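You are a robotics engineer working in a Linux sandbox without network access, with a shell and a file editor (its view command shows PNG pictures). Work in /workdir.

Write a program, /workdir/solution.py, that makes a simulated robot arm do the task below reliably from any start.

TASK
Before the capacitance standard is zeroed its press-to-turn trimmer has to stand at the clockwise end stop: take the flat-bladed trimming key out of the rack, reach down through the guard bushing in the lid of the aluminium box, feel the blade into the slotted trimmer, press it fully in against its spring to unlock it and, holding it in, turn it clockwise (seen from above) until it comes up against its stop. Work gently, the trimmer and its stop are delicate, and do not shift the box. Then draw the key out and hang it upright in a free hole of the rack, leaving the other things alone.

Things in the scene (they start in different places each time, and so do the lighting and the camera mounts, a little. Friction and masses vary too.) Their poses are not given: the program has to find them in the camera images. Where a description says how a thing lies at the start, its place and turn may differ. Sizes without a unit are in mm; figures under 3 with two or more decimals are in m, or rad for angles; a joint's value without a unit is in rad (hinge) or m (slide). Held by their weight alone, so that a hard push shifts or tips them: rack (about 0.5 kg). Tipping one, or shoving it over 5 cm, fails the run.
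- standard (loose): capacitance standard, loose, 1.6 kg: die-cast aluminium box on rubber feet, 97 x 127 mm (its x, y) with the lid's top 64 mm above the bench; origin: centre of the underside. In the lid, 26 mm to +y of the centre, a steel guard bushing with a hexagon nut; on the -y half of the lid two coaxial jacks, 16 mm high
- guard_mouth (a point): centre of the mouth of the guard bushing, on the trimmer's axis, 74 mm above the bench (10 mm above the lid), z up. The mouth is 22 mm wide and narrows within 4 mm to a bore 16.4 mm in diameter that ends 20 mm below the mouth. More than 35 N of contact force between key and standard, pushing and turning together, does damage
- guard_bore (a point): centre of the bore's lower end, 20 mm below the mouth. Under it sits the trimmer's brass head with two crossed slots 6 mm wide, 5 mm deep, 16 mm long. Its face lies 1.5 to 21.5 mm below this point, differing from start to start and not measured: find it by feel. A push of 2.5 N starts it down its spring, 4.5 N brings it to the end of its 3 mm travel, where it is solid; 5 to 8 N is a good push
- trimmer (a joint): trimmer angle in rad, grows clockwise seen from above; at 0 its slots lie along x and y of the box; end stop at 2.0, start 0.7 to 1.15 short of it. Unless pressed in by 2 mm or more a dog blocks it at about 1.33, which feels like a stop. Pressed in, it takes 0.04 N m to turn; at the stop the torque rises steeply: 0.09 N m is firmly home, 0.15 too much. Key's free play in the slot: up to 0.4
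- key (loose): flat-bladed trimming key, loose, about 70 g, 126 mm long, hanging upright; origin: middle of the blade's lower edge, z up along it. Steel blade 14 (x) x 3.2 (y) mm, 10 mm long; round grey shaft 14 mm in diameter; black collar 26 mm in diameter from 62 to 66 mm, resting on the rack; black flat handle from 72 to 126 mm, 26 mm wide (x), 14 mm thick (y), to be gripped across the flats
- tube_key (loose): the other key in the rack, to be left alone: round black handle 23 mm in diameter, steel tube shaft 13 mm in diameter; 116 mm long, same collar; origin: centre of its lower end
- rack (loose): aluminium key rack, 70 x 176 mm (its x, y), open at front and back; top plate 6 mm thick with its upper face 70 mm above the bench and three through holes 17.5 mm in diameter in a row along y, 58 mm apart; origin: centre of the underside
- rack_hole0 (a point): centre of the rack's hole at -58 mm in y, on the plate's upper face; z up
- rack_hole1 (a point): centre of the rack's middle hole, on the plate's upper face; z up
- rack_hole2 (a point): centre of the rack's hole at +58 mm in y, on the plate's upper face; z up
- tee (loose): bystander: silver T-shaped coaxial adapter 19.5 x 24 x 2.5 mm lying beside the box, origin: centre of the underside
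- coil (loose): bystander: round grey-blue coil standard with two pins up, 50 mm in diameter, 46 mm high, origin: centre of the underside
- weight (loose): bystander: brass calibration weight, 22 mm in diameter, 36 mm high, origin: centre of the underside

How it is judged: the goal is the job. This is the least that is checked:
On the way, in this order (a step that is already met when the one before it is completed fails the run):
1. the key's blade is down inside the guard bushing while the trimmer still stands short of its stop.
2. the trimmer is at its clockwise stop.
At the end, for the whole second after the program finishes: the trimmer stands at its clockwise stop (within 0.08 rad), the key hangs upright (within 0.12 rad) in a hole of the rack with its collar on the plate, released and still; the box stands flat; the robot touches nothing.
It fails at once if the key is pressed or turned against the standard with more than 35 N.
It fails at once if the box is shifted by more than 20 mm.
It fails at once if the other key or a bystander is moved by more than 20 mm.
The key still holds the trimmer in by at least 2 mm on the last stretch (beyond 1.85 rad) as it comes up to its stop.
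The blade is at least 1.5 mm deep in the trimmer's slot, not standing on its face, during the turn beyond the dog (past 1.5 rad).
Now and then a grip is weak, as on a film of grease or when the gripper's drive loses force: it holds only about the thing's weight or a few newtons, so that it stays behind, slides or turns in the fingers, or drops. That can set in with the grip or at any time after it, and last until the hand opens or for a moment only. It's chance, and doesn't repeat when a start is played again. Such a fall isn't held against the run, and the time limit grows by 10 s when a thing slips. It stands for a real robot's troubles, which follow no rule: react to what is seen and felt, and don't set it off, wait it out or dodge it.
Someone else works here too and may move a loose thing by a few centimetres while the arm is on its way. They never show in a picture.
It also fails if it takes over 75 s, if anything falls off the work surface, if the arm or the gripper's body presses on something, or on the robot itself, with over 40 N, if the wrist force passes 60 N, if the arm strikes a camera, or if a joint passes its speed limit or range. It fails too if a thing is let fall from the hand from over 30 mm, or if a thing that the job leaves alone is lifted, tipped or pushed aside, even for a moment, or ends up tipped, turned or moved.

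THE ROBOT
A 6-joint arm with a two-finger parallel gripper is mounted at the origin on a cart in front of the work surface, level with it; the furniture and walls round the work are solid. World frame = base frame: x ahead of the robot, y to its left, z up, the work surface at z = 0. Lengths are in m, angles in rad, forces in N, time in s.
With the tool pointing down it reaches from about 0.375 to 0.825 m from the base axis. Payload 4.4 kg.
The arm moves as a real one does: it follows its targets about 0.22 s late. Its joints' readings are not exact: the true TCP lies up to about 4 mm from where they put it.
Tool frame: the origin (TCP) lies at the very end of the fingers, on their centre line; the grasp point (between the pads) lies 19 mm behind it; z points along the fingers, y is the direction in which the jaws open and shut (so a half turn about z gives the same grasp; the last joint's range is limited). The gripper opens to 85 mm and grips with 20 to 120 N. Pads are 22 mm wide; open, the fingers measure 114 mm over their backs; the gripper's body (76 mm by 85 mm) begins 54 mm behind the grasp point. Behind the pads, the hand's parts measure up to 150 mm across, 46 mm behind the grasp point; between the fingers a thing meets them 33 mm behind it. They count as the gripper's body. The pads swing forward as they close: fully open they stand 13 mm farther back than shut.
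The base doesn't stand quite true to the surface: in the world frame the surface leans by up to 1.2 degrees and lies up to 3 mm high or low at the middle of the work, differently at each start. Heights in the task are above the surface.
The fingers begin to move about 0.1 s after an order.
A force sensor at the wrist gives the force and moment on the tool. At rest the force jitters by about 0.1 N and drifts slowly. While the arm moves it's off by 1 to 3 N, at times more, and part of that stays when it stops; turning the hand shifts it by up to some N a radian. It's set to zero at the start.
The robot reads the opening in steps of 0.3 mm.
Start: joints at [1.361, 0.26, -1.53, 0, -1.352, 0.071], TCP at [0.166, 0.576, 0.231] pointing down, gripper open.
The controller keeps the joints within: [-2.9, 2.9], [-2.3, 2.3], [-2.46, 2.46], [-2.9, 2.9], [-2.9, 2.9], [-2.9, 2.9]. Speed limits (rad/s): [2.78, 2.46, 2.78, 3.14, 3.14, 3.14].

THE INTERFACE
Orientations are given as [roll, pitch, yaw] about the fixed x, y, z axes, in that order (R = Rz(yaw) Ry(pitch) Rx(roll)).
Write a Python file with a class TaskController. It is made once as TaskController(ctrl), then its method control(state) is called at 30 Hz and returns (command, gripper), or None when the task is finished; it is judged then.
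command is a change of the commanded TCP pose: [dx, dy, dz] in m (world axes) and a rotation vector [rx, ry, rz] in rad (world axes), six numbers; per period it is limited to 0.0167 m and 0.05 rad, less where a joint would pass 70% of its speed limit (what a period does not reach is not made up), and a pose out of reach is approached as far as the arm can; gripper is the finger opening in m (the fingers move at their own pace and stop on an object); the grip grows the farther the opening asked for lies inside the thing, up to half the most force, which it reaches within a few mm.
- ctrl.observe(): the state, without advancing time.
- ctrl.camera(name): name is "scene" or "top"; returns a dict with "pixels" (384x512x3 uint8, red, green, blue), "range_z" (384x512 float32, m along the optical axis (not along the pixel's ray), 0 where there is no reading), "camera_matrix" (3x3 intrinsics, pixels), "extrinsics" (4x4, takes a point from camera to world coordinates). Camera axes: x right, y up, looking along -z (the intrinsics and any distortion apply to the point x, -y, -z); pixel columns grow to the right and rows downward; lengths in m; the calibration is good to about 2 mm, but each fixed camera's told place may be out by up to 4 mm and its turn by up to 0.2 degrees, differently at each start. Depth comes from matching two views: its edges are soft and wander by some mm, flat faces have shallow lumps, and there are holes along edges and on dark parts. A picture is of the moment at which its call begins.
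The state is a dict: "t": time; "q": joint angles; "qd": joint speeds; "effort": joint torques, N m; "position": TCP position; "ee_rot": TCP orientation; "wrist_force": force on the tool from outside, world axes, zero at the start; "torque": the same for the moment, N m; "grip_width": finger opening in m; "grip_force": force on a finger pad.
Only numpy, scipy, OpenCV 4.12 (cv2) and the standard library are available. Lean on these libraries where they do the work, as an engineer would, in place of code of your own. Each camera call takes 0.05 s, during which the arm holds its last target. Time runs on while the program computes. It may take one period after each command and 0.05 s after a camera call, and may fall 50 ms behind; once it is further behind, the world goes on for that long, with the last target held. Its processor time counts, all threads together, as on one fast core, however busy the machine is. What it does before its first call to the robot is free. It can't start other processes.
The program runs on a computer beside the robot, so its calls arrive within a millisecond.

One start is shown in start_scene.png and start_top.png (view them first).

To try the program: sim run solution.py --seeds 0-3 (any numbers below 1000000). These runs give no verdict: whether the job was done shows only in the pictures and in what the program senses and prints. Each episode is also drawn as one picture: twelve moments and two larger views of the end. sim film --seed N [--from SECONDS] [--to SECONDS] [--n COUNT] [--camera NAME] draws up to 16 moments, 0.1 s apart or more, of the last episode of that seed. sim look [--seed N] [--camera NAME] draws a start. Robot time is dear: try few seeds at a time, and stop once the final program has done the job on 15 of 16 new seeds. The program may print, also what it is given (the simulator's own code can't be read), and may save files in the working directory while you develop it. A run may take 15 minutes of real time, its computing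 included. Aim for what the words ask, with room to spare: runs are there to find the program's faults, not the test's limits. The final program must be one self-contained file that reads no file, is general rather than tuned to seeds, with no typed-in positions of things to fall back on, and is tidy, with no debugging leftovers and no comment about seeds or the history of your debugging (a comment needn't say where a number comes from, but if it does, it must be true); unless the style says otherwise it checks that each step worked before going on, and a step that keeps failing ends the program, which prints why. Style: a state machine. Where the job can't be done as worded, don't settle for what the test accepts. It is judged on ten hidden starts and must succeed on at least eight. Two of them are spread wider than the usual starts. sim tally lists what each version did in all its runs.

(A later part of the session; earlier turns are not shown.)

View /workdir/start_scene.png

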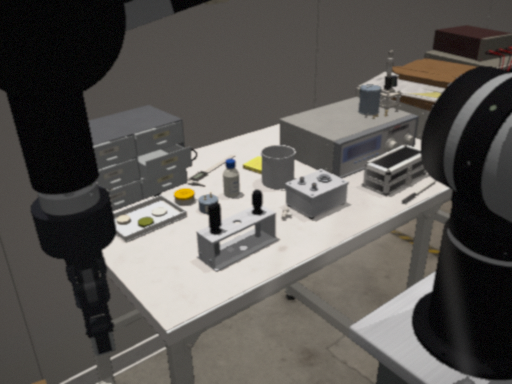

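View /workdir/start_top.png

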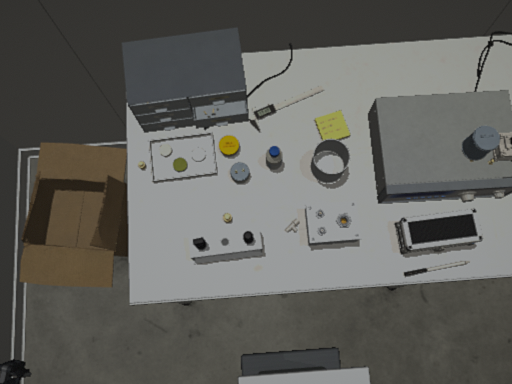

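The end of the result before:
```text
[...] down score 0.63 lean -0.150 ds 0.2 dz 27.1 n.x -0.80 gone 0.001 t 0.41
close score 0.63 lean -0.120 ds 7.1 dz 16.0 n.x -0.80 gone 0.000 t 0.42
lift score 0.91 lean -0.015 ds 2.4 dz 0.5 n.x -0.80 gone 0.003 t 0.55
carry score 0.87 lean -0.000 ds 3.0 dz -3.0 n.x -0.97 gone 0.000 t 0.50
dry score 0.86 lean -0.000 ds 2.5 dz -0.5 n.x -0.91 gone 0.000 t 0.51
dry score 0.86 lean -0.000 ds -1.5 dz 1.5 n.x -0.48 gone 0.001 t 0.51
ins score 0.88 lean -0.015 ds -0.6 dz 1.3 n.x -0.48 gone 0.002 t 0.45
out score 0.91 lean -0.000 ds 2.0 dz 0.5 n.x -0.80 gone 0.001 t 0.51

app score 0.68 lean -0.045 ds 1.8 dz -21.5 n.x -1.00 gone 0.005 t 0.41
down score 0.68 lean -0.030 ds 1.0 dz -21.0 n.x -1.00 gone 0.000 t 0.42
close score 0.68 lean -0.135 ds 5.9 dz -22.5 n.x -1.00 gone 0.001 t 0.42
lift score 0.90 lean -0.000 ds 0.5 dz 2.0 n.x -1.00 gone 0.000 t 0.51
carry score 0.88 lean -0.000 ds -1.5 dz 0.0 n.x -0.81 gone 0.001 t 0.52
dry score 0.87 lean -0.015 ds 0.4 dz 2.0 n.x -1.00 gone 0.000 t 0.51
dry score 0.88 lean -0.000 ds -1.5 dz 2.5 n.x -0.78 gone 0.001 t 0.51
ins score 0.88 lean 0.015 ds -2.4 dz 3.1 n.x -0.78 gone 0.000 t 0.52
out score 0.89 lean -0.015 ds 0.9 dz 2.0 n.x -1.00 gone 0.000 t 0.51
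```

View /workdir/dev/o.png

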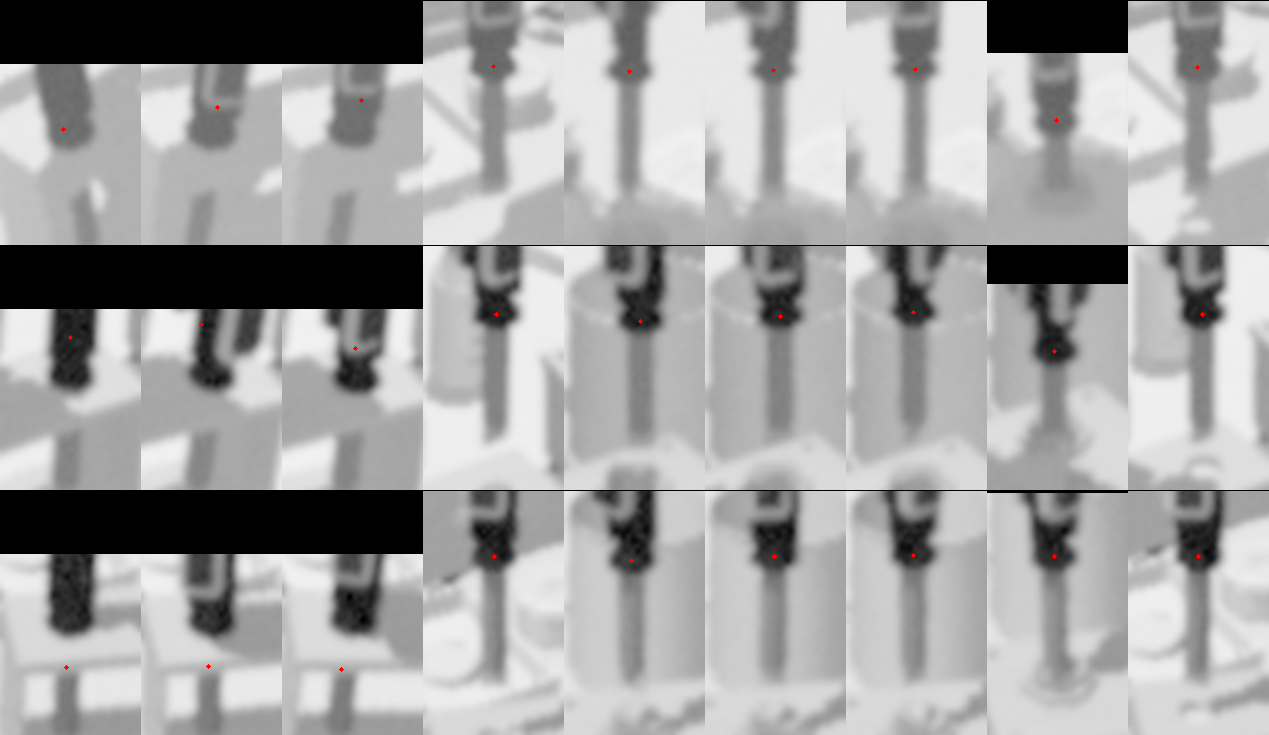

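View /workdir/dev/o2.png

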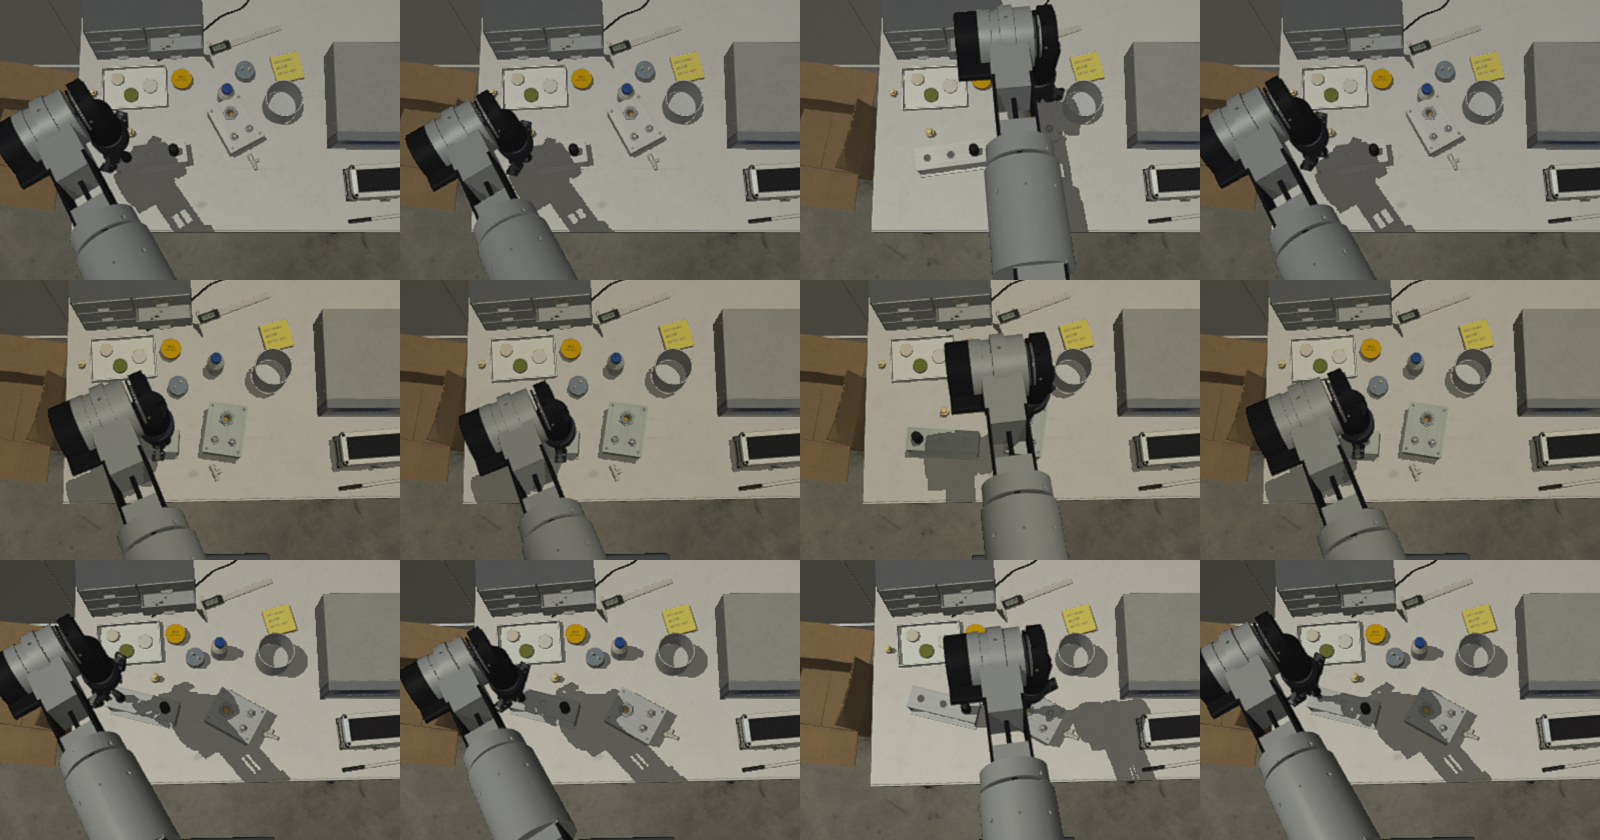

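```bash
cd /workdir; cat > solution.py <<'E'
"""Turn the press-to-turn trimmer of a capacitance standard to its clockwise stop.

survey -> pick -> lift -> aim_guard -> enter -> find_slot -> press -> turn -> withdraw
       -> aim_rack -> hang -> release, with regrip, lost and retrieve for a key that slips.

Positions are in the bench frame: the world frame levelled to the bench as the top camera sees it.
"""
from collections import Counter, deque, namedtuple
from functools import cached_property

import cv2
import numpy as np
from scipy import ndimage, optimize
from scipy.spatial.transform import Rotation
from scipy.special import expit

DT = 1 / 30
UP = np.array([0.0, 0.0, 1.0])

LID_SIZE, LID_Z = (0.097, 0.127), 0.064
LID_SCREWS = np.array([[x * 0.039, y * 0.0537, 0] for x in (-1, 1) for y in (-1, 1)])
GUARD_Y, MOUTH_Z = 0.026, 0.074
FACE_HIGHEST, FACE_LOWEST = 0.0525, 0.0325
SLOT_DEPTH, TRAVEL = 0.005, 0.003
START_MIN, STOP, HALF_PLAY = 0.85, 2.0, 0.2     # trimmer angles
PLATE_SIZE, PLATE_Z = (0.056, 0.176), 0.070
HOLE_Y, HOLE_R = (-0.058, 0.0, 0.058), 0.00875
COLLAR_Z, KEY_LENGTH = 0.062, 0.126             # above the blade's edge
HANDLE_W, HANDLE_T = 0.026, 0.014
GRIP_Z = 0.088                                  # where the fingertips go on the key
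CARRY_Z = 0.145                                 # a blade at this height clears the other key


class Failure(Exception):
    """The job cannot go on."""


class KeyLost(Exception):
    """The fingers have closed on nothing."""


def rot_z(a):
    c, s = np.cos(a), np.sin(a)
    return np.array([[c, -s, 0], [s, c, 0], [0, 0, 1]])


def rot_y(a):
    c, s = np.cos(a), np.sin(a)
    return np.array([[c, 0, s], [0, 1, 0], [-s, 0, c]])


def nearest(angle, to, period):
    """The angle + k * period that lies nearest to `to`."""
    return to + (angle - to + period / 2) % period - period / 2


def limited(v, most):
    return v * min(1.0, most / (np.linalg.norm(v) + 1e-12))


def at_height(p, z):
    return np.array([p[0], p[1], z])


# ---------------------------------------------------------------------------------- seeing

class View:
    """The mean of some pictures from one camera, placed in the bench frame."""

    def __init__(self, frames, bench=np.eye(4), shift=0.0):
        self.frames = frames
        self.K = frames[0]["camera_matrix"]
        pose = np.linalg.inv(bench) @ frames[0]["extrinsics"]
        self.axes, self.eye = pose[:3, :3], pose[:3, 3] + shift
        self.rgb = sum(f["pixels"].astype(np.float32) for f in frames) / len(frames)
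        self.light = np.maximum.reduce(cv2.split(self.rgb))

    @cached_property
    def depth(self):
        z = np.array([f["range_z"] for f in self.frames])
        count = (z > 0).sum(0)
        z = (z.sum(0) / np.maximum(count, 1)).astype(np.float32)
        z = np.where(count > 0, z, cv2.medianBlur(z, 5))
        return np.where(z > 0, z, np.float32("nan"))

    @cached_property
    def cloud(self):
        v, u = np.indices(self.depth.shape)
        K, z = self.K, self.depth
        points = np.dstack([(u - K[0, 2]) / K[0, 0] * z, (K[1, 2] - v) / K[1, 1] * z, -z])
        return (points.reshape(-1, 3) @ self.axes.T + self.eye).reshape(points.shape)

    @cached_property
    def height(self):
        return self.cloud[..., 2].astype(np.float32)

    def project(self, points):
        p = (points - self.eye) @ self.axes
        return self.K[:2, 2] + p[..., :2] / p[..., 2:] * [-self.K[0, 0], self.K[1, 1]]

    def sample(self, image, points, method=cv2.INTER_LINEAR):
        """The image's values where these points appear."""
        uv = self.project(points).astype(np.float32).reshape(len(points), -1, 2)
        values = cv2.remap(image, uv, None, method, borderMode=cv2.BORDER_REPLICATE)
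        return values.reshape(points.shape[:-1])

    def sideways(self, point):
        """The level direction across the line of sight to a point, to the right."""
        side = np.cross(point - self.eye, UP)
        return side / np.linalg.norm(side)


class Slab(namedtuple("Slab", "centre yaw size")):
    """A level rectangle: the box's lid or the rack's plate."""

    def point(self, y):
        return self.centre + rot_z(self.yaw) @ [0, y, 0]

    def distance(self, points):
        local = (points - self.centre) @ rot_z(self.yaw)
        return np.maximum(abs(local[..., 0]) - self.size[0] / 2,
                          abs(local[..., 1]) - self.size[1] / 2)

    def moved(self, step):
        """Shifted by step[:2] millimetres and turned by step[2] / 50 rad."""
        return Slab(self.centre + [step[0] / 1e3, step[1] / 1e3, 0], self.yaw + step[2] / 50,
                    self.size)


def grid(centre, half_x, half_y, step):
    x, y = np.meshgrid(np.arange(-half_x, half_x + 1e-9, step),
                       np.arange(-half_y, half_y + 1e-9, step), indexing="ij")
    return np.dstack([x, y, 0 * x]) + centre


def climb(score, start):
    """The nearest maximum of a function whose arguments are scaled to steps of about 1."""
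    simplex = start + np.vstack([np.zeros(len(start)), np.eye(len(start))])
    best = optimize.minimize(lambda p: -score(p), start, method="Nelder-Mead",
                             options=dict(initial_simplex=simplex, xatol=0.05, fatol=1.0))
    return best.x, -best.fun


def find_bench(view):
    """The bench frame: a plane through the points in front of the robot that are near z = 0."""
    p = view.cloud[::3, ::3].reshape(-1, 3)
    p = p[(p[:, 0] > 0.33) & (np.hypot(p[:, 0], p[:, 1]) < 1.0) & (abs(p[:, 2]) < 0.03)]
    if len(p) < 500:
        raise Failure("the bench is not in the picture")
    terms, inliers = np.c_[p[:, :2], np.ones(len(p))], np.ones(len(p), bool)
    for tolerance in (0.015, 0.008, 0.005, 0.004, 0.004):
        k = np.linalg.lstsq(terms[inliers], p[inliers, 2], rcond=None)[0]
        inliers = abs(terms @ k - p[:, 2]) < tolerance
    bench = np.eye(4)
    bench[:3, :3] = Rotation.from_rotvec([k[1], -k[0], 0]).as_matrix()
    bench[2, 3] = k[2]
    return bench


def find_slab(view, size, z):
    """A light rectangle of this size at this height within the arm's reach, or None."""
    step = 0.004
    cells = grid([0.56, 0, z], 0.30, 0.56, step)
    height, light = view.sample(view.height, cells), view.sample(view.light, cells)
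    bright = light > 0.35 * np.median(light[abs(height) < 0.01])
    handle = ~bright & ~(height < 0.085) & ~(height > 0.15)
    plateau = ((abs(height - z - 0.003) < 0.014) & bright) + 0.5 * handle
    plateau, window, best = plateau.astype(np.float32), grid([0, 0, 0], 0.108, 0.108, step), None
    best_score = 0.55
    for yaw in np.arange(0, np.pi, np.pi / 24):
        d = Slab(np.zeros(3), yaw, size).distance(window)
        inside, around = d < -0.002, (d > 0.004) & (d < 0.016)
        kernel = (inside / inside.sum() - around / around.sum()).astype(np.float32)
        score = cv2.filter2D(plateau, -1, kernel, borderType=cv2.BORDER_CONSTANT)
        if score.max() > best_score:
            best_score, best = score.max(), Slab(cells.reshape(-1, 3)[score.argmax()], yaw, size)
    if best is None:
        return None
    cells = grid(best.centre, 0.11, 0.11, 0.002)
    cells = cells[abs(best.distance(cells)) < 0.016]
    height = view.sample(view.height, cells)
    cells, level = cells[height < 0.15], np.clip(height[height < 0.15] / z, 0.5, 1)
    fit = optimize.least_squares(
        lambda p: np.clip(0.85 - (best.moved(p).distance(cells) - p[3] / 1e3) / 0.025, 0.5, 1)
        - level, [0, 0, 0, -4], loss="soft_l1", f_scale=0.05, ftol=1e-4)
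    return best.moved(fit.x)


def find_box(view):
    """The lid: its outline in depth, then the brass in the bushing and the four screws."""
    lid = find_slab(view, LID_SIZE, LID_Z)
    if lid is None:
        return None
    red, blue = view.rgb[..., 0], view.rgb[..., 2]
    yellow, ends = (red - blue) / (red + blue + 20), []
    for end in (lid, lid._replace(yaw=lid.yaw + np.pi)):
        cells = grid(end.point(GUARD_Y) - 0.002 * UP, 0.015, 0.015, 0.001)
        brass = view.sample(yellow, cells)
        ends.append((brass - np.median(brass), cells, end))
    brass, cells, lid = max(ends, key=lambda end: end[0].max())
    if brass.max() < 0.12:
        return None
    weight = np.clip(brass / brass.max() - 0.3, 0, 0.4)
    bore = at_height(np.average(cells.reshape(-1, 3), 0, weight.ravel()), LID_Z)
    lid = lid._replace(centre=lid.centre + bore - lid.point(GUARD_Y))
    spots = cv2.morphologyEx(np.log(view.light + 15), cv2.MORPH_BLACKHAT, np.ones((5, 5)))
    spots = cv2.GaussianBlur(spots, (0, 0), 0.8)

    def match(p):
        trial = lid.moved(p)
        screws = view.sample(spots, LID_SCREWS @ rot_z(trial.yaw).T + trial.centre, cv2.INTER_CUBIC)
        return np.minimum(screws, 0.25).sum() - 0.01 * np.sum(((trial.point(GUARD_Y) - bore) * 1e3) ** 2)

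    return lid.moved(climb(match, np.zeros(3))[0])


def ring(radius, *heights):
    a = np.arange(20) * np.pi / 10
    return np.vstack([np.c_[radius * np.cos(a), radius * np.sin(a), 0 * a + z] for z in heights])


def bevelled_block(width, thickness, bottom, top, bevel):
    corners = np.array([[x, y, z] for x in (-1, 1) for y in (-1, 1) for z in (-1, 1)])
    half = np.array([width, thickness, top - bottom]) / 2
    return np.vstack([corners * (half - bevel * (1 - axis)) for axis in np.eye(3)]) \
        + (top + bottom) / 2 * UP


# The black parts of the two keys as convex pieces, from the underside of the collar up.
FLAT_KEY = [ring(0.013, 0, 0.004), ring(0.011, 0.004, 0.012),
            bevelled_block(HANDLE_W, HANDLE_T, 0.010, 0.064, 0.0018)]
TUBE_KEY = [ring(0.013, 0, 0.004), ring(0.007, 0.004, 0.012),
            np.vstack([ring(0.006, 0.010, 0.054), ring(0.0115, 0.018, 0.046)])]


class Silhouette:
    """How black each pixel around a point is, from 0 to 1, to compare a key's outline with."""

    def __init__(self, view, centre, half, blur):
        self.view, self.blur = view, blur
        u, v = np.round(view.project(centre)).astype(int)
        rows, columns = view.light.shape
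        window = np.s_[np.clip(v - half, 0, rows - 2):np.clip(v + half + 1, 2, rows),
                       np.clip(u - half, 0, columns - 2):np.clip(u + half + 1, 2, columns)]
        light = view.light[window]
        low, high = np.percentile(light, [3, 85])
        core = light <= low + 0.22 * (high - low)
        self.black = np.median(light[core])
        zone = ndimage.binary_dilation(core, iterations=round(4 * blur))
        behind = light[tuple(ndimage.distance_transform_edt(zone, return_indices=True)[1])]
        cover = zone * np.clip((behind - light) / np.maximum(behind - self.black, 10), 0, 1)
        cover[ndimage.binary_erosion(core)] = 1
        self.cover = cover.ravel()
        self.pixels = np.mgrid[window][::-1].reshape(2, -1).T.astype(float)

    def misfit(self, parts, rotation, origin):
        outside = np.inf
        for part in parts:
            uv = self.view.project(part @ rotation.T + origin)
            hull = uv[cv2.convexHull(uv.astype(np.float32), returnPoints=False)[:, 0]]
            edges = np.roll(hull, -1, 0) - hull
            normals = edges[:, ::-1] * [1, -1] / (np.hypot(*edges.T)[:, None] + 1e-12)
            distance = normals @ self.pixels.T - (hull * normals).sum(1)[:, None]
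            outside = np.minimum(outside, distance.max(0))
        return expit(-(outside + 0.4) / self.blur) - self.cover


HungKey = namedtuple("HungKey", "flat collar yaw scene_shift black")


def find_hung_key(top, scene, hole):
    """The key in a hole of the rack, or None. Also tells how far the two cameras disagree."""
    handle = hole + 0.035 * UP
    spot = grid(handle, 0.004, 0.004, 0.002)
    plate = np.percentile(top.sample(top.light, grid(hole, 0.024, 0.024, 0.004)), 85)
    if (np.median(top.sample(top.light, spot)) > 0.55 * plate
            or np.mean(top.sample(top.height, spot) < 0.088) > 0.5):
        return None
    above, aside = Silhouette(top, handle, 12, 0.27), Silhouette(scene, handle, 22, 0.5)

    def misfit(p, parts):
        turn = rot_z(p[4] / 10)
        return np.r_[above.misfit(parts, turn, hole + [p[0] / 1e3, p[1] / 1e3, 0]),
                     aside.misfit(parts, turn, hole + scene.axes[:, :2] @ p[2:4] / 1e3)]

    def fit(parts, start):
        return optimize.least_squares(misfit, start, args=(parts,), ftol=3e-3, max_nfev=15)

    tube = fit(TUBE_KEY, np.zeros(5))
    flat = fit(FLAT_KEY, min((np.r_[tube.x[:4], yaw] for yaw in np.arange(8) * 10 * np.pi / 8),
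                             key=lambda p: np.sum(misfit(p, FLAT_KEY) ** 2)))
    p = (flat if flat.cost < tube.cost else tube).x
    collar = hole + [p[0] / 1e3, p[1] / 1e3, 0]
    shift = scene.axes[:, :2] @ ((collar - hole) @ scene.axes[:, :2] - p[2:4] / 1e3)
    return HungKey(flat.cost < tube.cost, collar, p[4] / 10, shift, aside.black)


def fit_rack(top, plate, keys):
    """Sharpen the plate's pose on the keys that hang in it and the rims of its empty holes."""
    hung = [i for i, key in enumerate(keys) if key]
    if len(hung) > 1:
        first, last = keys[hung[0]].collar, keys[hung[-1]].collar
        plate = plate._replace(yaw=np.arctan2(first[0] - last[0], last[1] - first[1]))
        return plate._replace(centre=plate.centre + first - plate.point(HOLE_Y[hung[0]]))
    image, rim = np.log(top.light + 15), ring(1.0, 0)

    def match(p):
        trial, score = plate.moved(p), 0.0
        for y, key in zip(HOLE_Y, keys):
            if key:
                score -= 0.05 * np.sum(((trial.point(y) - key.collar) * 1e3) ** 2)
            else:
                inner, outer = (top.sample(image, trial.point(y) + r * rim, cv2.INTER_CUBIC)
                                for r in (HOLE_R - 0.0015, HOLE_R + 0.0015))
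                score += np.sqrt(abs(outer - inner)).mean() * 3
        return score

    return plate.moved(max((climb(match, np.array([0.0, 0.0, turn])) for turn in (-2, 0, 2)),
                           key=lambda result: result[1])[0])


class Watch:
    """Tells from the scene camera's depth whether a thing is still where it was surveyed."""

    def __init__(self, scene, slab):
        body = (slab.distance(scene.cloud) < 0.006) & (scene.height > 0.015) & (scene.height < 0.08)
        self.pixels = ndimage.binary_erosion(body)
        self.depth = scene.depth[self.pixels]

    def moved(self, scene):
        """Nearer readings may be the hand; farther ones mean that the thing has left a gap."""
        return np.sum(scene.depth[self.pixels] - self.depth > 0.02) > 0.04 * len(self.depth)


def key_stands_at(scene, collar, black):
    axis = collar + np.linspace(0.008, 0.058, 11)[:, None] * UP
    strip = axis[:, None] + np.array([-0.003, 0, 0.003])[:, None] * scene.sideways(collar)
    return np.mean(scene.sample(scene.light, strip) < black + 25) > 0.8


def sight_key(scene, tip, bare=0.052):
    """Look for the edges of the collar and of `bare` metres of shaft on a key thought to stand
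    with its blade at `tip`. Returns how far its tip is off sideways and upward and how much it
    leans sideways, or None."""
    ray = tip + COLLAR_Z * UP - scene.eye
    side, slope = scene.sideways(tip), -ray[2] / np.hypot(*ray[:2])
    # The outline in millimetres about the collar, with weighted outward normals.
    z, a = -np.linspace(8, bare * 1e3, 20), np.linspace(-np.pi / 2, np.pi / 2, 25)
    outline = np.vstack([np.c_[0 * z - 7, z], np.c_[0 * z + 7, z],
                         np.c_[13 * np.sin(a), -13 * slope * np.cos(a)]])
    rim = np.c_[slope * np.sin(a), -np.cos(a)]
    normals = np.vstack([np.tile([-0.3 / len(z), 0], (len(z), 1)),
                         np.tile([0.3 / len(z), 0], (len(z), 1)),
                         0.4 / len(a) * rim / np.hypot(*rim.T)[:, None]])
    s, h = np.meshgrid(np.arange(-45, 46), np.arange(-100, 31))
    plane = tip + COLLAR_Z * UP + (s[..., None] * side + h[..., None] * UP) / 1e3
    patch = np.log(scene.sample(scene.light, plane, cv2.INTER_CUBIC).clip(0) + 15)
    edges = np.array(np.gradient(cv2.GaussianBlur(patch, (0, 0), 0.7))[::-1]) / 0.06
    edges /= np.sqrt(1 + (edges ** 2).sum(0))

    def placed(lean):
        return (outline + [0, 30]) @ rot_z(lean)[:2, :2] + [45, 70]

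    def match(p):
        at = (placed(p[2] / 40) + p[:2]).T[::-1]
        return sum(ndimage.map_coordinates(e, at, order=1) @ n for e, n in zip(edges, normals.T))

    coarse = []
    for lean in np.arange(-0.24, 0.25, 0.06):
        scores = sum(edges[0, v - 40:v + 25, u - 20:u + 21] * n[0]
                     + edges[1, v - 40:v + 25, u - 20:u + 21] * n[1]
                     for (u, v), n in zip(np.round(placed(lean)).astype(int), normals))
        v, u = np.unravel_index(scores.argmax(), scores.shape)
        coarse.append((scores.max(), u - 20, v - 40, lean * 40))
    p, score = climb(match, np.array(max(coarse)[1:], float))
    if score < 0.66:
        return None
    lean = p[2] / 40
    return p[0] / 1e3 - (COLLAR_Z - 0.03) * np.sin(lean), p[1] / 1e3, lean


# ---------------------------------------------------------------------------------- moving

class Arm:
    """Drives a working point, the key's blade or else the fingertips, and reads the forces on it.

    The working frame is rot_z(yaw) @ rot_y(pitch), z up when the tool points down, y across the
    jaws. A key can only shift and swivel in the plane of the pads, so `reach` (from TCP to
    working point) and `slant` (of the key against the tool) describe it fully. `error` is what the
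    top camera adds to the arm's own idea of its position."""

    FLIP = np.diag([1.0, -1.0, -1.0])
    SENSOR = 0.18                       # wrist sensor behind the TCP
    JOINT_AXES = np.array([[0, 0, 1], [0, 1, 0], [0, -1, 0], [0, 0, 1], [0, -1, 0], [0, 0, 1.0]])
    LINKS = np.array([[0, 0, 0], [0, 0.0211, 0.3451], [0, 0, 0.3758], [0, 0, 0], [0, 0, 0.5142],
                      [0, -0.0638, 0], [0, 0, 0.3652]])
    FRICTION = np.array([20.5, 34.6, 27.0, 6.3, 6.3, 0.0])              # N m
    STIFFNESS = np.array([6500.0, 7500.0, 4200.0, 1250.0, 1250.0, 360.0])   # N m / rad

    def __init__(self, state, bench):
        self.bench = bench
        self.sent = state["position"].copy(), Rotation.from_euler("xyz", state["ee_rot"])
        self.reach, self.slant, self.error = np.zeros(3), 0.0, np.zeros(3)
        self.wrenches, self.zero = deque(maxlen=10), np.zeros(6)
        self.goal_yaw, self.goal_pitch = state["ee_rot"][2], 0.0
        self.sense(state)
        self.goal = self.tip.copy()
        self.opening = state["grip_width"]
        self.last_tool, self.velocity = self.tool_goal(), np.zeros(6)
        self.wish, self.windup = np.zeros(3), np.zeros(6)

    def sense(self, state):
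        self.state = state
        level = self.bench[:3, :3]
        self.tcp = (state["position"] - self.bench[:3, 3]) @ level
        self.axes = level.T @ Rotation.from_euler("xyz", state["ee_rot"]).as_matrix() @ self.FLIP
        self.yaw = nearest(np.arctan2(-self.axes[0, 1], self.axes[1, 1]), self.goal_yaw, 2 * np.pi)
        self.wrenches.append(np.r_[state["wrist_force"] @ level, state["torque"] @ level])

    @property
    def tip(self):
        return self.tcp + self.axes @ self.reach + self.error

    @property
    def width(self):
        return self.state["grip_width"]

    def tool_goal(self):
        axes = rot_z(self.goal_yaw) @ rot_y(self.goal_pitch - self.slant)
        return self.goal - self.error - axes @ self.reach, axes

    def rebase(self, reach, slant=0.0, error=None):
        """Change the working point without moving the arm."""
        tcp, axes = self.tool_goal()
        self.goal_pitch += slant - self.slant
        self.reach, self.slant = np.array(reach, float), slant
        self.error = self.error if error is None else error
        self.goal = tcp + axes @ self.reach + self.error

    def tare(self):
        self.zero = np.mean(self.wrenches, 0)

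    def wrench(self, samples):
        return np.mean(list(self.wrenches)[-samples:], 0) - self.zero

    @property
    def push(self):
        """Upward force on the tool."""
        return self.wrench(2)[2]

    @property
    def side_force(self):
        """Level force on the working point, from the moments, which are far less noisy."""
        w, lever = self.wrench(2), self.axes @ (self.reach - self.SENSOR * UP)
        return np.array([w[4] + lever[0] * w[2], lever[1] * w[2] - w[3], 0]) / lever[2]

    @property
    def twist(self):
        """Moment that resists a clockwise turn."""
        return self.wrench(4)[5]

    @classmethod
    def kinematics(cls, q):
        """TCP position, tool axes and Jacobian in the world frame."""
        turns = Rotation.from_rotvec(cls.JOINT_AXES * q[:, None]).as_matrix()
        frame, point, axes, points = np.eye(3), np.zeros(3), [], []
        for link, axis, turn in zip(cls.LINKS, cls.JOINT_AXES, turns):
            point = point + frame @ link
            axes.append(frame @ axis)
            points.append(point)
            frame = frame @ turn
        point = point + frame @ cls.LINKS[-1]
        jacobian = np.c_[np.cross(axes, point - np.array(points)), axes].T
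        return point, frame * [-1, -1, 1], jacobian

    def slack(self):
        """The joints have strong dry friction: after a reversal they break free one by one and
        the tool lurches sideways. This lead on the target winds each standing joint up to the
        edge of sliding in the direction in which it is wanted."""
        q, force = self.state["q"], self.state["wrist_force"]
        jacobian = self.kinematics(q)[2]
        wanted = np.linalg.lstsq(jacobian, self.velocity + np.r_[self.wish, 0, 0, 0], rcond=1e-3)[0]
        sign = np.sign(wanted) * (abs(wanted) > 6e-4) * (abs(self.state["qd"]) < 0.02)
        forearm = 37.6 * np.sin(q[1] - q[2])
        gravity = np.array([0, -77.0 * np.sin(q[1]) - forearm, forearm, -1.4, 0, 0])
        friction = self.state["effort"] - gravity + force @ jacobian[:3]
        lead = sign * np.clip(1.05 * self.FRICTION - sign * friction, 0, 2.3 * self.FRICTION)
        lead /= self.STIFFNESS
        # In firm contact the drives' own integrators are off, so this one stands in for them.
        self.windup = (self.windup + lead * DT / 0.25) * (sign != 0) * (np.linalg.norm(force) > 5.5)
        self.windup = self.windup.clip(-0.015, 0.015)
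        return jacobian @ (lead + self.windup)

    def command(self):
        level, (tcp, axes) = self.bench[:3, :3], self.tool_goal()
        turned = Rotation.from_matrix(axes @ self.last_tool[1].T).as_rotvec()
        self.velocity += 0.4 * (np.r_[level @ (tcp - self.last_tool[0]), level @ turned] / DT
                                - self.velocity)
        self.last_tool = tcp, axes
        lead, self.wish = self.slack(), np.zeros(3)
        target = Rotation.from_rotvec(lead[3:]) * Rotation.from_matrix(level @ axes @ self.FLIP)
        shift = limited(level @ tcp + self.bench[:3, 3] + lead[:3] - self.sent[0], 0.016)
        turn = limited((target * self.sent[1].inv()).as_rotvec(), 0.048)
        self.sent = self.sent[0] + shift, Rotation.from_rotvec(turn) * self.sent[1]
        return np.r_[shift, turn], self.opening

    # The motions below are generators that yield once per control period.

    def wait(self, seconds):
        for _ in range(round(seconds / DT)):
            yield

    def settle(self):
        for _ in range(round(1.2 / DT)):
            if np.linalg.norm(self.tip - self.goal) < 0.002 and abs(self.state["qd"]).max() < 0.015:
                return
            yield

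    def move(self, *points, yaw=None, pitch=0.0, speed=0.35, rate=1.35):
        """Minimum-jerk legs through the points with rounded corners. The hand turns during the
        middle leg."""
        start = np.r_[self.goal, self.goal_yaw, self.goal_pitch]
        legs = np.c_[np.diff(np.vstack([self.goal, *points]), axis=0), np.zeros((len(points), 2))]
        legs[(len(points) - 1) // 2, 3:] = (0 if yaw is None else yaw - start[3]), pitch - start[4]
        distance, angle = np.linalg.norm(legs[:, :3], axis=1), np.linalg.norm(legs[:, 3:], axis=1)
        spans = np.maximum.reduce([1.875 * distance / speed, 1.875 * angle / rate,
                                   2.4 * np.sqrt(distance) + 0.1])
        overlaps = 0.35 * np.minimum(spans[:-1], spans[1:])
        begins = np.r_[0, np.cumsum(spans[:-1] - overlaps)]
        for t in np.arange(DT, begins[-1] + spans[-1] + DT, DT):
            u = np.clip((t - begins) / spans, 0, 1)
            pose = start + (u ** 3 * (10 - 15 * u + 6 * u * u)) @ legs
            self.goal, self.goal_yaw, self.goal_pitch = pose[:3], pose[3], pose[4]
            yield

    def travel(self, point, clearance, yaw, pitch=0.0):
        """Up to the clearance height, across and down."""
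        z = max(clearance, point[2])
        yield from self.move(at_height(self.goal, max(z, self.goal[2])), at_height(point, z), point,
                             yaw=yaw, pitch=pitch)
        yield from self.settle()

    def lean(self, direction, seconds):
        """Take up the joints' slack for a move in this direction."""
        for _ in range(round(seconds / DT)):
            self.wish = 0.01 * direction
            yield

    def feed(self, speed, give_way=True):
        """One period of vertical motion. If a hole's wall pushes on the key, aim for the hole's
        middle, about a millimetre from that wall."""
        self.goal = self.goal + speed * DT * UP
        force = self.side_force
        if give_way and np.linalg.norm(force) > 0.35:
            away = force / np.linalg.norm(force)
            step = at_height(self.tip + 0.0011 * away - self.goal, 0) @ away
            self.goal = self.goal + away * np.clip(step, 0, 0.008 * DT)
            self.wish = 0.002 * away

    def halt(self, above=0.0):
        """Drop the lead that the target has on the arm in z."""
        self.goal = at_height(self.goal, self.tip[2] + above)
        self.last_tool, self.velocity = self.tool_goal(), np.zeros(6)


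# ---------------------------------------------------------------------------------- the job

class TaskController:
    """A state machine. Each state is a generator that yields once per control period and returns
    the name of the next state."""

    MOST_VISITS = 6
    SEARCH = [(0, 0), (1, 0), (-1, 0), (0, 1), (0, -1), (2, 0), (-2, 0)]

    def __init__(self, ctrl):
        self.ctrl, self.arm = ctrl, None
        self.home = None                # where the hand hides nothing from the cameras
        self.scene_shift = None         # brings the scene camera into line with the top camera
        self.black = None               # the handles' brightness in the scene camera
        self.box = self.box_watch = self.rack = self.rack_watch = None
        self.key = self.hole = self.other_key = None
        self.site = "rack"              # the hole that the key was last in: "rack" or "guard"
        self.holding = self.slipped = self.at_stop = False
        self.search_from = START_MIN - HALF_PLAY - 0.12     # blade angle short of any slot
        self.zero_yaw = None            # the hand's yaw at blade angle 0
        self.face = self.floor = None   # blade heights at which the spring begins to give
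        self.misses = Counter()
        self.visits, self.trouble = Counter(), "no cause noted"
        self.name, self.task = "survey", self.survey()

    def control(self, state):
        if self.arm:
            self.arm.sense(state)
        try:
            while self.name != "done":
                try:
                    if self.holding and self.arm.width < HANDLE_T / 2:
                        raise KeyLost
                    next(self.task)
                    return self.arm.command()
                except StopIteration as end:
                    self.switch(end.value)
                except KeyLost:
                    self.holding = False
                    self.switch(self.retry("lost", "the key left the fingers"))
            print("Done: the trimmer is at its stop and the key hangs in the rack.")
        except Failure as failure:
            print(f"Giving up in state '{self.name}': {failure}.")
        return None

    def switch(self, name):
        self.visits[name] += 1
        if self.visits[name] > self.MOST_VISITS:
            raise Failure(f"'{name}' keeps failing ({self.trouble})")
        self.name, self.task = name, None if name == "done" else getattr(self, name)()

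    def retry(self, name, trouble):
        print(f"{self.arm.state['t']:.1f} s, {self.name}: {trouble}")
        self.trouble = trouble
        return name

    # ---- looking

    def top_view(self):
        return View([self.ctrl.camera("top") for _ in range(3)], self.arm.bench)

    def scene_view(self):
        shift = 0.0 if self.scene_shift is None else self.scene_shift
        return View([self.ctrl.camera("scene")], self.arm.bench, shift)

    def locate_box(self, top, scene):
        box = find_box(top)
        if box is not None:
            self.box, self.box_watch = box, Watch(scene, box)
        return box is not None

    def locate_rack(self, top, scene):
        """Find the rack, what hangs in it, and the hole for the flat key."""
        plate = find_slab(top, PLATE_SIZE, PLATE_Z)
        if plate is None:
            return False
        keys = [find_hung_key(top, scene, plate.point(y)) for y in HOLE_Y]
        hung = [key for key in keys if key]
        if [key.flat for key in hung].count(False) != 1:
            return False
        self.rack = fit_rack(top, plate, keys)
        self.rack_watch = Watch(scene, self.rack)
        self.key = next((key for key in hung if key.flat), None)
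        self.other_key = next(key for key in hung if not key.flat).collar
        self.hole = self.key.collar if self.key else max(
            map(self.rack.point, HOLE_Y), key=lambda hole: np.linalg.norm(hole - self.other_key))
        if self.scene_shift is None:
            self.scene_shift = np.mean([key.scene_shift for key in hung], 0)
            self.black = max(key.black for key in hung)
        return True

    def look_again(self, slab, swing, locate):
        """Swing the arm, key in hand, out of the top camera's way and find a thing anew."""
        bearing = np.arctan2(slab.centre[1], slab.centre[0]) + swing
        yield from self.arm.travel(rot_z(bearing) @ [0.49, 0, CARRY_Z], CARRY_Z, self.arm.goal_yaw)
        return locate(self.top_view(), self.scene_view())

    def broadside(self, point):
        """The yaw at which the scene camera sees a held key's flats."""
        side = self.scene.sideways(point)
        return self.comfortable(np.arctan2(side[1], side[0]), point)

    @staticmethod
    def comfortable(yaw, point):
        """Of the two yaws that give the same grasp, the one with room for a clockwise turn."""
        return nearest(yaw, np.arctan2(point[1], point[0]) + 1.1, np.pi)

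    def check_hold(self, scene):
        """Correct the working point by where the scene camera sees the key in the fingers."""
        arm = self.arm
        seen = sight_key(scene, arm.tip)
        if seen is None:
            return
        across, up, lean = seen
        side = scene.sideways(arm.tip)
        if abs(across) < 0.003 and abs(up) < 0.004 and abs(lean) < 0.03:
            arm.rebase(arm.reach, arm.slant, arm.error + 0.7 * across * side)
            return
        flats = rot_z(arm.yaw)[:, 0]
        facing = flats @ side
        arm.rebase(arm.reach + (across / facing * flats + up * UP) @ arm.axes,
                   arm.slant + lean / facing)
        self.slipped = self.slipped or abs(up) > 0.006 or abs(lean) > 0.05

    def hover(self, mouth, yaw, watch):
        """Bring the blade over a hole. False if the thing with the hole has been moved."""
        arm = self.arm
        yield from arm.travel(mouth + 0.035 * UP, CARRY_Z, yaw)
        for height in (0.014, 0.008):
            scene = self.scene_view()
            if watch.moved(scene):
                return False
            self.check_hold(scene)
            yield from arm.move(mouth + height * UP, speed=0.06)
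            yield from arm.settle()
            if np.linalg.norm(arm.tip - mouth - height * UP) < 0.003 and not self.slipped:
                break
        return True

    # ---- feeling

    def feel_offset(self, size):
        """Close the jaws slowly until one pad nudges the key. Returns the key's place."""
        arm = self.arm
        arm.tare()
        jaws, widths = arm.axes[:, 1], deque([arm.width] * 3, maxlen=3)
        while arm.width > size + 0.0012:
            nudge = arm.wrench(3)[3:] @ arm.axes[:, 0]
            if abs(nudge) > 0.022:
                arm.opening = widths[0] + 0.004
                return arm.tip + np.sign(nudge) * jaws * (size - widths[0]) / 2
            widths.append(arm.width)
            arm.opening = max(arm.opening - 0.015 * DT, size + 0.0005)
            yield
        arm.opening = size + 0.004
        return arm.tip

    def close(self, tip_z):
        """Grip a key whose blade is at this height, with the joints ready to lift it."""
        arm = self.arm
        for _ in range(round(0.8 / DT)):
            arm.opening = max(arm.opening - 0.04 * DT, 0.0)
            yield from arm.lean(UP, DT)
        arm.opening = 0.0
        yield from arm.lean(UP, 0.15)
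        self.holding, self.slipped = abs(arm.width - HANDLE_T) < 0.003, False
        if self.holding:
            arm.rebase((tip_z - arm.tip[2]) * UP)
        return self.holding

    def let_go(self, opening):
        self.holding, self.arm.opening = False, opening
        yield from self.arm.wait(0.45)
        self.arm.rebase(np.zeros(3))

    def draw_out(self, rim_z):
        """Raise the blade clear of a hole, giving way to its wall."""
        arm, speed = self.arm, 0.004
        while arm.goal[2] < rim_z + 0.02:
            speed = min(speed + 0.07 * DT, 0.05)
            if arm.push < -15:
                raise Failure("the key is jammed")
            arm.feed(speed, give_way=arm.tip[2] < rim_z)
            yield

    def drift(self):
        """Let the zero of the push follow the sensor while the key touches nothing."""
        arm = self.arm
        if abs(arm.push) < 0.9 and np.linalg.norm(arm.side_force) < 0.35:
            arm.zero[2] += 0.06 * arm.push

    @property
    def blade_angle(self):
        """The blade's angle on the trimmer's scale."""
        return self.zero_yaw - self.arm.yaw

    @property
    def weak_drive(self):
        return self.arm.state["grip_force"] < 20

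    # ---- states

    def survey(self):
        if self.arm is None:
            frames = [self.ctrl.camera("top") for _ in range(3)]
            self.arm = Arm(self.ctrl.observe(), find_bench(View(frames)))
            self.home, top = self.arm.goal.copy(), View(frames, self.arm.bench)
        else:
            bearing = np.arctan2(self.rack.centre[1], self.rack.centre[0]) + 0.6
            yield from self.arm.travel(rot_z(bearing) @ [0.5, 0, 0.2], 0.2, self.arm.goal_yaw)
            top = self.top_view()
        self.scene = self.scene_view()
        if not self.locate_rack(top, self.scene):
            return self.retry("survey", "the rack with the tube key is not to be seen")
        if not self.locate_box(top, self.scene):
            return self.retry("survey", "the box is not to be seen")
        if self.key is None:
            return self.retry("survey", "the flat key is not in the rack")
        return "release" if self.at_stop else "pick"

    def pick(self):
        """Centre the fingers on the handle by feel, across its edges and then across its flats,
        so that the key turns about the wrist's own axis; then grip it."""
        arm, key = self.arm, self.key
        tip_z = PLATE_Z - COLLAR_Z
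        grasp = at_height(key.collar, tip_z + GRIP_Z)
        yaw = self.comfortable(key.yaw, grasp)
        crowded = np.linalg.norm(self.other_key - key.collar) < 0.08
        arm.opening = 0.050 if crowded else 0.060
        yield from arm.travel(at_height(grasp, tip_z + KEY_LENGTH + 0.018), 0.17, yaw - np.pi / 2)
        scene = self.scene_view()
        if self.rack_watch.moved(scene) or not key_stands_at(scene, key.collar, self.black):
            return self.retry("survey", "the rack or the key has been moved")
        yield from arm.move(grasp, speed=0.1)
        arm.opening = HANDLE_W + 0.021
        yield from arm.settle()
        yield from arm.wait(0.15)
        found = yield from self.feel_offset(HANDLE_W)
        arm.opening = 0.048
        yield from arm.wait(0.15)
        yield from arm.move(at_height(found, grasp[2]), yaw=yaw)
        arm.opening = HANDLE_T + 0.021
        yield from arm.settle()
        yield from arm.wait(0.15)
        found = yield from self.feel_offset(HANDLE_T)
        yield from arm.move(at_height(found, grasp[2]))
        yield from arm.settle()
        arm.rebase(np.zeros(3), error=arm.error + at_height(key.collar - found, 0))
        self.site = "rack"
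        if not (yield from self.close(tip_z)):
            yield from self.let_go(0.044)
            return self.retry("survey", "the fingers did not close on the handle's flats")
        return "lift"

    def lift(self):
        yield from self.draw_out(PLATE_Z)
        return "aim_guard"

    def aim_guard(self):
        arm = self.arm
        mouth = at_height(self.box.point(GUARD_Y), MOUTH_Z)
        yaw = nearest(self.box.yaw - self.search_from, self.broadside(mouth), np.pi / 2)
        self.zero_yaw = yaw + self.search_from
        step = self.SEARCH[self.misses["guard"] % len(self.SEARCH)]
        if (yield from self.hover(mouth + rot_z(yaw) @ [*step, 0] * 0.004, yaw, self.box_watch)):
            return "enter"
        self.misses["guard"] = 0
        yield from self.look_again(self.box, 0.55, self.locate_box)
        return self.retry("aim_guard", "the box has been moved")

    def enter(self):
        """Go down the bushing until the blade rests lightly on the trimmer's spring."""
        arm, heights, stalled = self.arm, deque(maxlen=3), 0.0
        arm.tare()
        while arm.tip[2] > FACE_HIGHEST + 0.005:
            blocked = arm.push > 3.5
            if blocked:
                arm.halt()
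                stalled += DT
            if arm.push > 14 or stalled > 1.0:
                arm.halt(0.002)
                yield from self.draw_out(MOUTH_Z)
                self.misses["guard"] += 1
                return self.retry("aim_guard", "the blade missed the bushing")
            self.drift()
            arm.feed(0.0 if blocked else -0.008)
            yield
        self.site = "guard"
        while arm.push < 1.6 + 0.3 * np.linalg.norm(arm.side_force) or not heights:
            if arm.tip[2] < FACE_LOWEST - SLOT_DEPTH - 0.005:
                return self.retry("regrip", "no trimmer felt: the key slides in the fingers")
            heights.append(arm.tip[2])
            self.drift()
            arm.feed(-0.007)
            yield
        self.face = np.mean(heights)
        arm.halt(self.face - 0.0017 - arm.tip[2])
        if self.slipped or self.weak_drive:
            return self.retry("regrip", "the grip is weak or has slipped")
        return "find_slot"

    def find_slot(self):
        """Turn on the trimmer's face until the spring snaps a slot up around the blade."""
        arm = self.arm
        yield from arm.wait(0.2)
        resting = arm.wrench(4)[2]
        while arm.push > min(resting / 2, 1.5):
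            if arm.twist > 0.035:
                self.floor = self.face
                arm.goal_yaw = arm.yaw + 0.12
                return "press"
            if self.blade_angle > self.search_from + np.pi / 2 + 0.1 or arm.state["q"][5] > 2.7:
                yield from self.draw_out(MOUTH_Z)
                return self.retry("aim_guard", "no slot found")
            arm.goal_yaw -= 0.4 * DT
            yield
        self.floor = self.face - SLOT_DEPTH
        return "press"

    def press(self):
        """Go on to the solid end of the spring's travel. The arm is stiff, so the speed at which
        it arrives there sets the push."""
        arm, solid = self.arm, self.floor - TRAVEL
        while arm.push < (5.6 if arm.tip[2] < solid + 0.0007 else 9.0):
            if arm.tip[2] < solid - SLOT_DEPTH - 0.002 or self.weak_drive:
                return self.retry("regrip", "the push does not build up: the grip is weak")
            self.drift()
            speed = np.interp(arm.goal[2] - solid, [0.0003, 0.003], [0.0016, 0.005])
            arm.feed(-speed, give_way=arm.push < 2.0)
            yield
        arm.halt()
        return "turn"

    def turn(self):
        """Turn clockwise, watching the push, until the moment rises steeply."""
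        arm, running = self.arm, deque([0.04] * 8, maxlen=30)
        yield from arm.wait(0.15)
        start = self.blade_angle
        home = nearest(STOP + HALF_PLAY, start + np.pi / 4 + 0.3, np.pi / 2)
        while arm.twist < np.clip(np.median(running) + 0.035, 0.078, 0.1):
            if arm.wrench(3)[2] < 3.8 or self.weak_drive:
                yield from self.unwind()
                return self.retry("regrip", "the push has faded: the key slides in the fingers")
            if self.blade_angle > home + 0.35 or arm.state["q"][5] > 2.8:
                yield from self.unwind()
                return self.retry("regrip", "no stop where it should be")
            if arm.twist > 0.025:
                running.append(arm.twist)
            to_go = home - (self.zero_yaw - arm.goal_yaw)
            arm.goal_yaw -= np.interp(to_go, [0.1, 0.25], [0.12, 0.45]) * DT
            yield
        arm.goal_yaw = arm.yaw - 0.012
        yield from arm.wait(0.4)
        self.at_stop = self.blade_angle > home - 0.27
        yield from self.unwind()
        return "withdraw" if self.at_stop else self.retry("regrip", "blocked short of the stop")

    def unwind(self):
        """Turn back to the middle of the blade's play in the slot."""
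        arm = self.arm
        arm.goal_yaw = arm.yaw
        yield from arm.move(arm.goal, yaw=arm.yaw + HALF_PLAY, rate=0.8)
        self.search_from = self.zero_yaw - arm.goal_yaw

    def withdraw(self):
        yield from self.arm.lean(UP, 0.7)
        yield from self.draw_out(MOUTH_Z)
        return "aim_rack"

    def aim_rack(self):
        yaw = self.broadside(self.hole)
        step = self.SEARCH[self.misses["rack"] % len(self.SEARCH)][::-1]
        if (yield from self.hover(self.hole + rot_z(yaw) @ [*step, 0] * 0.0025, yaw, self.rack_watch)):
            return "hang"
        self.misses["rack"] = 0
        yield from self.look_again(self.rack, -0.75, self.locate_rack)
        return self.retry("aim_rack", "the rack has been moved")

    def hang(self):
        """Lower the key until its collar lands: slowly while the blade and the shaft's shoulder
        pass the rim, and again at the end."""
        arm, seated = self.arm, PLATE_Z - COLLAR_Z
        arm.tare()
        while arm.push < 3.0 and arm.tip[2] > seated - 0.004:
            speed = np.interp(arm.goal[2], [seated + 0.002, seated + 0.008, 0.050, 0.055],
                              [0.004, 0.022, 0.022, 0.010])
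            self.drift()
            arm.feed(-speed)
            yield
        arm.halt(0.0005)
        if arm.tip[2] > PLATE_Z - 0.016:
            yield from self.draw_out(PLATE_Z)
            self.misses["rack"] += 1
            return self.retry("aim_rack", "the key missed the hole")
        self.site = "rack"
        return "release"

    def release(self):
        arm = self.arm
        if self.holding:
            yield from self.let_go(0.044)
            yield from arm.move(at_height(arm.goal, 0.17), speed=0.15)
            yield from arm.settle()
        if not key_stands_at(self.scene_view(), self.hole, self.black):
            return self.retry("survey", "the key does not hang upright in its hole")
        return "done"

    def regrip(self):
        """Take a fresh grip on the key where it stands in the bushing."""
        arm = self.arm
        arm.halt()
        yield from self.let_go(0.040)
        guard = self.box.point(GUARD_Y)
        tip_z = (FACE_HIGHEST + FACE_LOWEST) / 2
        yield from arm.move(at_height(guard, tip_z + GRIP_Z + 0.003), speed=0.08)
        yield from arm.settle()
        seen = sight_key(self.scene_view(), at_height(guard, tip_z), bare=0.02)
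        if seen is not None:
            tip_z = np.clip(tip_z + seen[1], FACE_LOWEST - SLOT_DEPTH, FACE_HIGHEST)
            yield from arm.move(at_height(guard, tip_z + GRIP_Z), speed=0.08)
            yield from arm.settle()
        arm.tare()
        if not (yield from self.close(tip_z)):
            yield from self.let_go(0.044)
            return self.retry("survey", "the key is not in the bushing")
        if self.at_stop:
            return "withdraw"
        yield from arm.move(arm.goal + 0.002 * UP)
        yield from arm.settle()
        return "enter"

    def lost(self):
        """The key is gone from the fingers. If the hand is over the bushing, it stands in there."""
        arm = self.arm
        yield from self.let_go(0.044)
        over_guard = np.linalg.norm((arm.tip - self.box.point(GUARD_Y))[:2]) < 0.01
        return "regrip" if over_guard else "survey"
E
cat > dev/log_tail.py <<'E'


import pickle as _pk
_Base = TaskController
class TaskController(_Base):
    def __init__(s, c):
        super().__init__(c); s.log=[]; s.pics=[]; s.lastn=None; s.tag=None; s.lastdump=0
        cam=c.camera
        class W:
            def camera(_, n):
                f=cam(n); s.pics.append((s.name,n,s.arm.state['t'] if s.arm else 0,s.arm.tip if s.arm else None,f)); return f
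            def observe(_): return c.observe()
        s.ctrl=W(); s.npic=0
    def fault(s, st, r): return r
    def control(s, st):
        r=super().control(st); a=s.arm
        if a is None: return r
        if s.tag is None:
            s.tag='r%d'%(abs(a.bench[2,3])*1e7); print('LOG',s.tag); s.f=open('/workdir/dev/logs/%s.pkl'%s.tag,'wb'); _pk.dump(('B',a.bench),s.f)
        if r is not None: r=s.fault(st,r)
        s.log.append(dict(st,ph=s.name,cmd=np.r_[a.goal,a.goal_yaw],act=np.r_[a.tip,a.yaw],push=a.push,side=a.side_force,twist=a.twist,op=a.opening,err=a.error.copy(),reach=a.reach.copy(),slant=a.slant,ang=s.blade_angle if s.zero_yaw is not None else 0,face=s.face,floor=s.floor))
        if r is None or len(s.log)>=10:
            _pk.dump(('L',s.log),s.f); s.log=[]
            for p in s.pics: _pk.dump(('P',p),s.f)
            s.pics=[]; s.f.flush()
        return r
_sk=sight_key
def sight_key(*a,**k):
    r=_sk(*a,**k); print('   sight',None if r is None else '%.1f %.1f %.3f'%(r[0]*1e3,r[1]*1e3,r[2])); return r
E
cat > dev/run.sh <<'E'
#!/bin/bash
# usage: run.sh seeds [extra tail]
cd /workdir; cat solution.py dev/log_tail.py $2 > dev/trial.py
sim run dev/trial.py --seeds $1 > dev/out.txt; grep -v "drawn" dev/out.txt; grep drawn dev/out.txt | awk '{print $NF}' | tr '\n' ' '
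awk '/^seed.*:.*\(/{s=$2; sub(":","",s)} /LOG/{print "mv dev/logs/"$2".pkl dev/logs/s"s".pkl"}' dev/out.txt | sh
E
chmod +x dev/run.sh
cat > dev/lg.py <<'E'
from plot import *
def read(n):
    f=open(f'/workdir/dev/logs/s{n}.pkl','rb');L=[];P=[]
    while 1:
        try:k,v=pickle.load(f)
        except Exception:break
        if k=='B':B=v
        elif k=='L':L+=v
        else:P.append(v)
    return B,L,P
if __name__=='__main__':
    B,L,P=read(sys.argv[1]); a=[float(x) for x in sys.argv[3:]]
    plot(L,[('push',lambda l:l['push'],-4,12),('side',lambda l:l['side'][:2],-4,4),('twist',lambda l:l['twist'],-.04,.12),('z mm',lambda l:[l['cmd'][2]*1e3,l['act'][2]*1e3]),('act-cmd mm',lambda l:(l['act']-l['cmd'])[:3]*1e3,-4,4),('ang',lambda l:l['ang'],0,2.6),('grip',lambda l:[l['grip_width']*1e3,l['grip_force'],l['op']*1e3]),('Txy',lambda l:l['torque'][:2],-.12,.12)],*a,out=sys.argv[2],H=170)
E
cat > dev/t5.py <<'E'
import sys; sys.path.insert(0,'/workdir')
from solution import *
from v import load
import time
for i in range(14):
    d=load(f's{i}'); t=time.process_time(); B=find_bench(View(d['top'][:3])); top=View(d['top'][:3],B); sc=View(d['scene'][:1],B)
    box=find_box(top); t1=time.process_time()-t; pl=find_slab(top,PLATE_SIZE,PLATE_Z); keys=[find_hung_key(top,sc,pl.point(y)) for y in HOLE_Y]
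    r=fit_rack(top,pl,keys); t=time.process_time()-t
    k=[k for k in keys if k and k.flat][0]; j=keys.index(k) if False else [n for n in range(3) if keys[n] is k][0]
    print(i,box.point(GUARD_Y).round(4),'%.2f'%box.yaw,[None if k is None else k.flat for k in keys],'yaw %.2f'%((k.yaw-r.yaw)%np.pi),[(k.scene_shift*1e3).round(1) for k in keys if k],k.black,key_stands_at(View(d['scene'][1:2],B,k.scene_shift),k.collar,k.black),'%.2f %.2f'%(t1,t))
E
cd dev; OMP_NUM_THREADS=1 python3 t5.py
```

```text
0 [0.6323 0.0199 0.064 ] 5.21 [np.False_, None, np.True_] yaw 1.18 [array([5.6, 3.8, 3.9]), array([5.1, 3.1, 3.8])] 52.0 True 0.64 1.47
1 [0.5362 0.0112 0.064 ] 4.55 [np.True_, None, np.False_] yaw 1.67 [array([-0.3,  1. , -1.6]), array([ 0.2,  2. , -1.9])] 20.0 True 0.65 1.49
2 [0.5211 0.019  0.064 ] 5.75 [np.True_, None, np.False_] yaw 1.31 [array([ 2.8, -1.6,  5.7]), array([ 2.6, -1.2,  5.1])] 18.0 True 0.61 1.46
3 [ 0.4775 -0.1507  0.064 ] 4.11 [np.True_, None, np.False_] yaw 1.55 [array([-2.7, -3.9,  0.3]), array([-2.6, -2.9, -0.6])] 18.0 True 0.61 1.45
4 [ 0.4257 -0.0108  0.064 ] 2.29 [np.False_, None, np.True_] yaw 1.56 [array([-3. , -0.6, -3.6]), array([-3.2, -0.9, -3.5])] 59.0 True 0.62 1.55
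5 [0.4686 0.0585 0.064 ] 0.02 [np.True_, None, np.False_] yaw 1.39 [array([-3. , -2.8, -1.4]), array([-2.7, -2.2, -1.7])] 18.0 True 0.63 1.52
6 [0.4746 0.0218 0.064 ] 5.50 [np.True_, None, np.False_] yaw 1.82 [array([-2.4, -2.5, -0.7]), array([-2.5, -2.3, -1. ])] 36.5 True 0.60 1.42
7 [ 0.5728 -0.0316  0.064 ] 3.96 [np.True_, None, np.False_] yaw 1.25 [array([2.8, 1.7, 2.5]), array([2.3, 1.4, 2. ])] 49.0 True 0.62 1.41
8 [0.5605 0.0142 0.064 ] 3.87 [np.False_, None, np.True_] yaw 1.37 [array([-3.6, -0.9, -4.6]), array([-3.7, -1.3, -4.2])] 61.0 True 0.61 1.45
9 [ 0.456  -0.0931  0.064 ] 2.03 [np.False_, None, np.True_] yaw 1.33 [array([5. , 1.5, 5.7]), array([5. , 1.2, 6.2])] 17.0 True 0.62 1.44
10 [ 0.4392 -0.1093  0.064 ] 0.57 [np.True_, None, np.False_] yaw 1.43 [array([ 0.3,  0.8, -0.5]), array([ 0.5,  1.1, -0.5])] 60.0 True 0.66 1.43
11 [ 0.521  -0.1258  0.064 ] 4.67 [np.False_, None, np.True_] yaw 1.62 [array([-0.9, -2.1,  0.9]), array([-1.2, -2.5,  1. ])] 17.0 True 0.63 1.52
12 [ 0.4384 -0.0312  0.064 ] 0.88 [np.False_, None, np.True_] yaw 1.72 [array([ 1.3,  3.7, -2.4]), array([ 1.4,  3.1, -1.5])] 18.0 True 0.63 1.58
13 [ 0.4564 -0.1818  0.064 ] 2.47 [np.False_, None, np.True_] yaw 1.88 [array([2.5, 0.7, 2.8]), array([3.2, 1. , 3.4])] 17.0 True 0.69 1.52
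```

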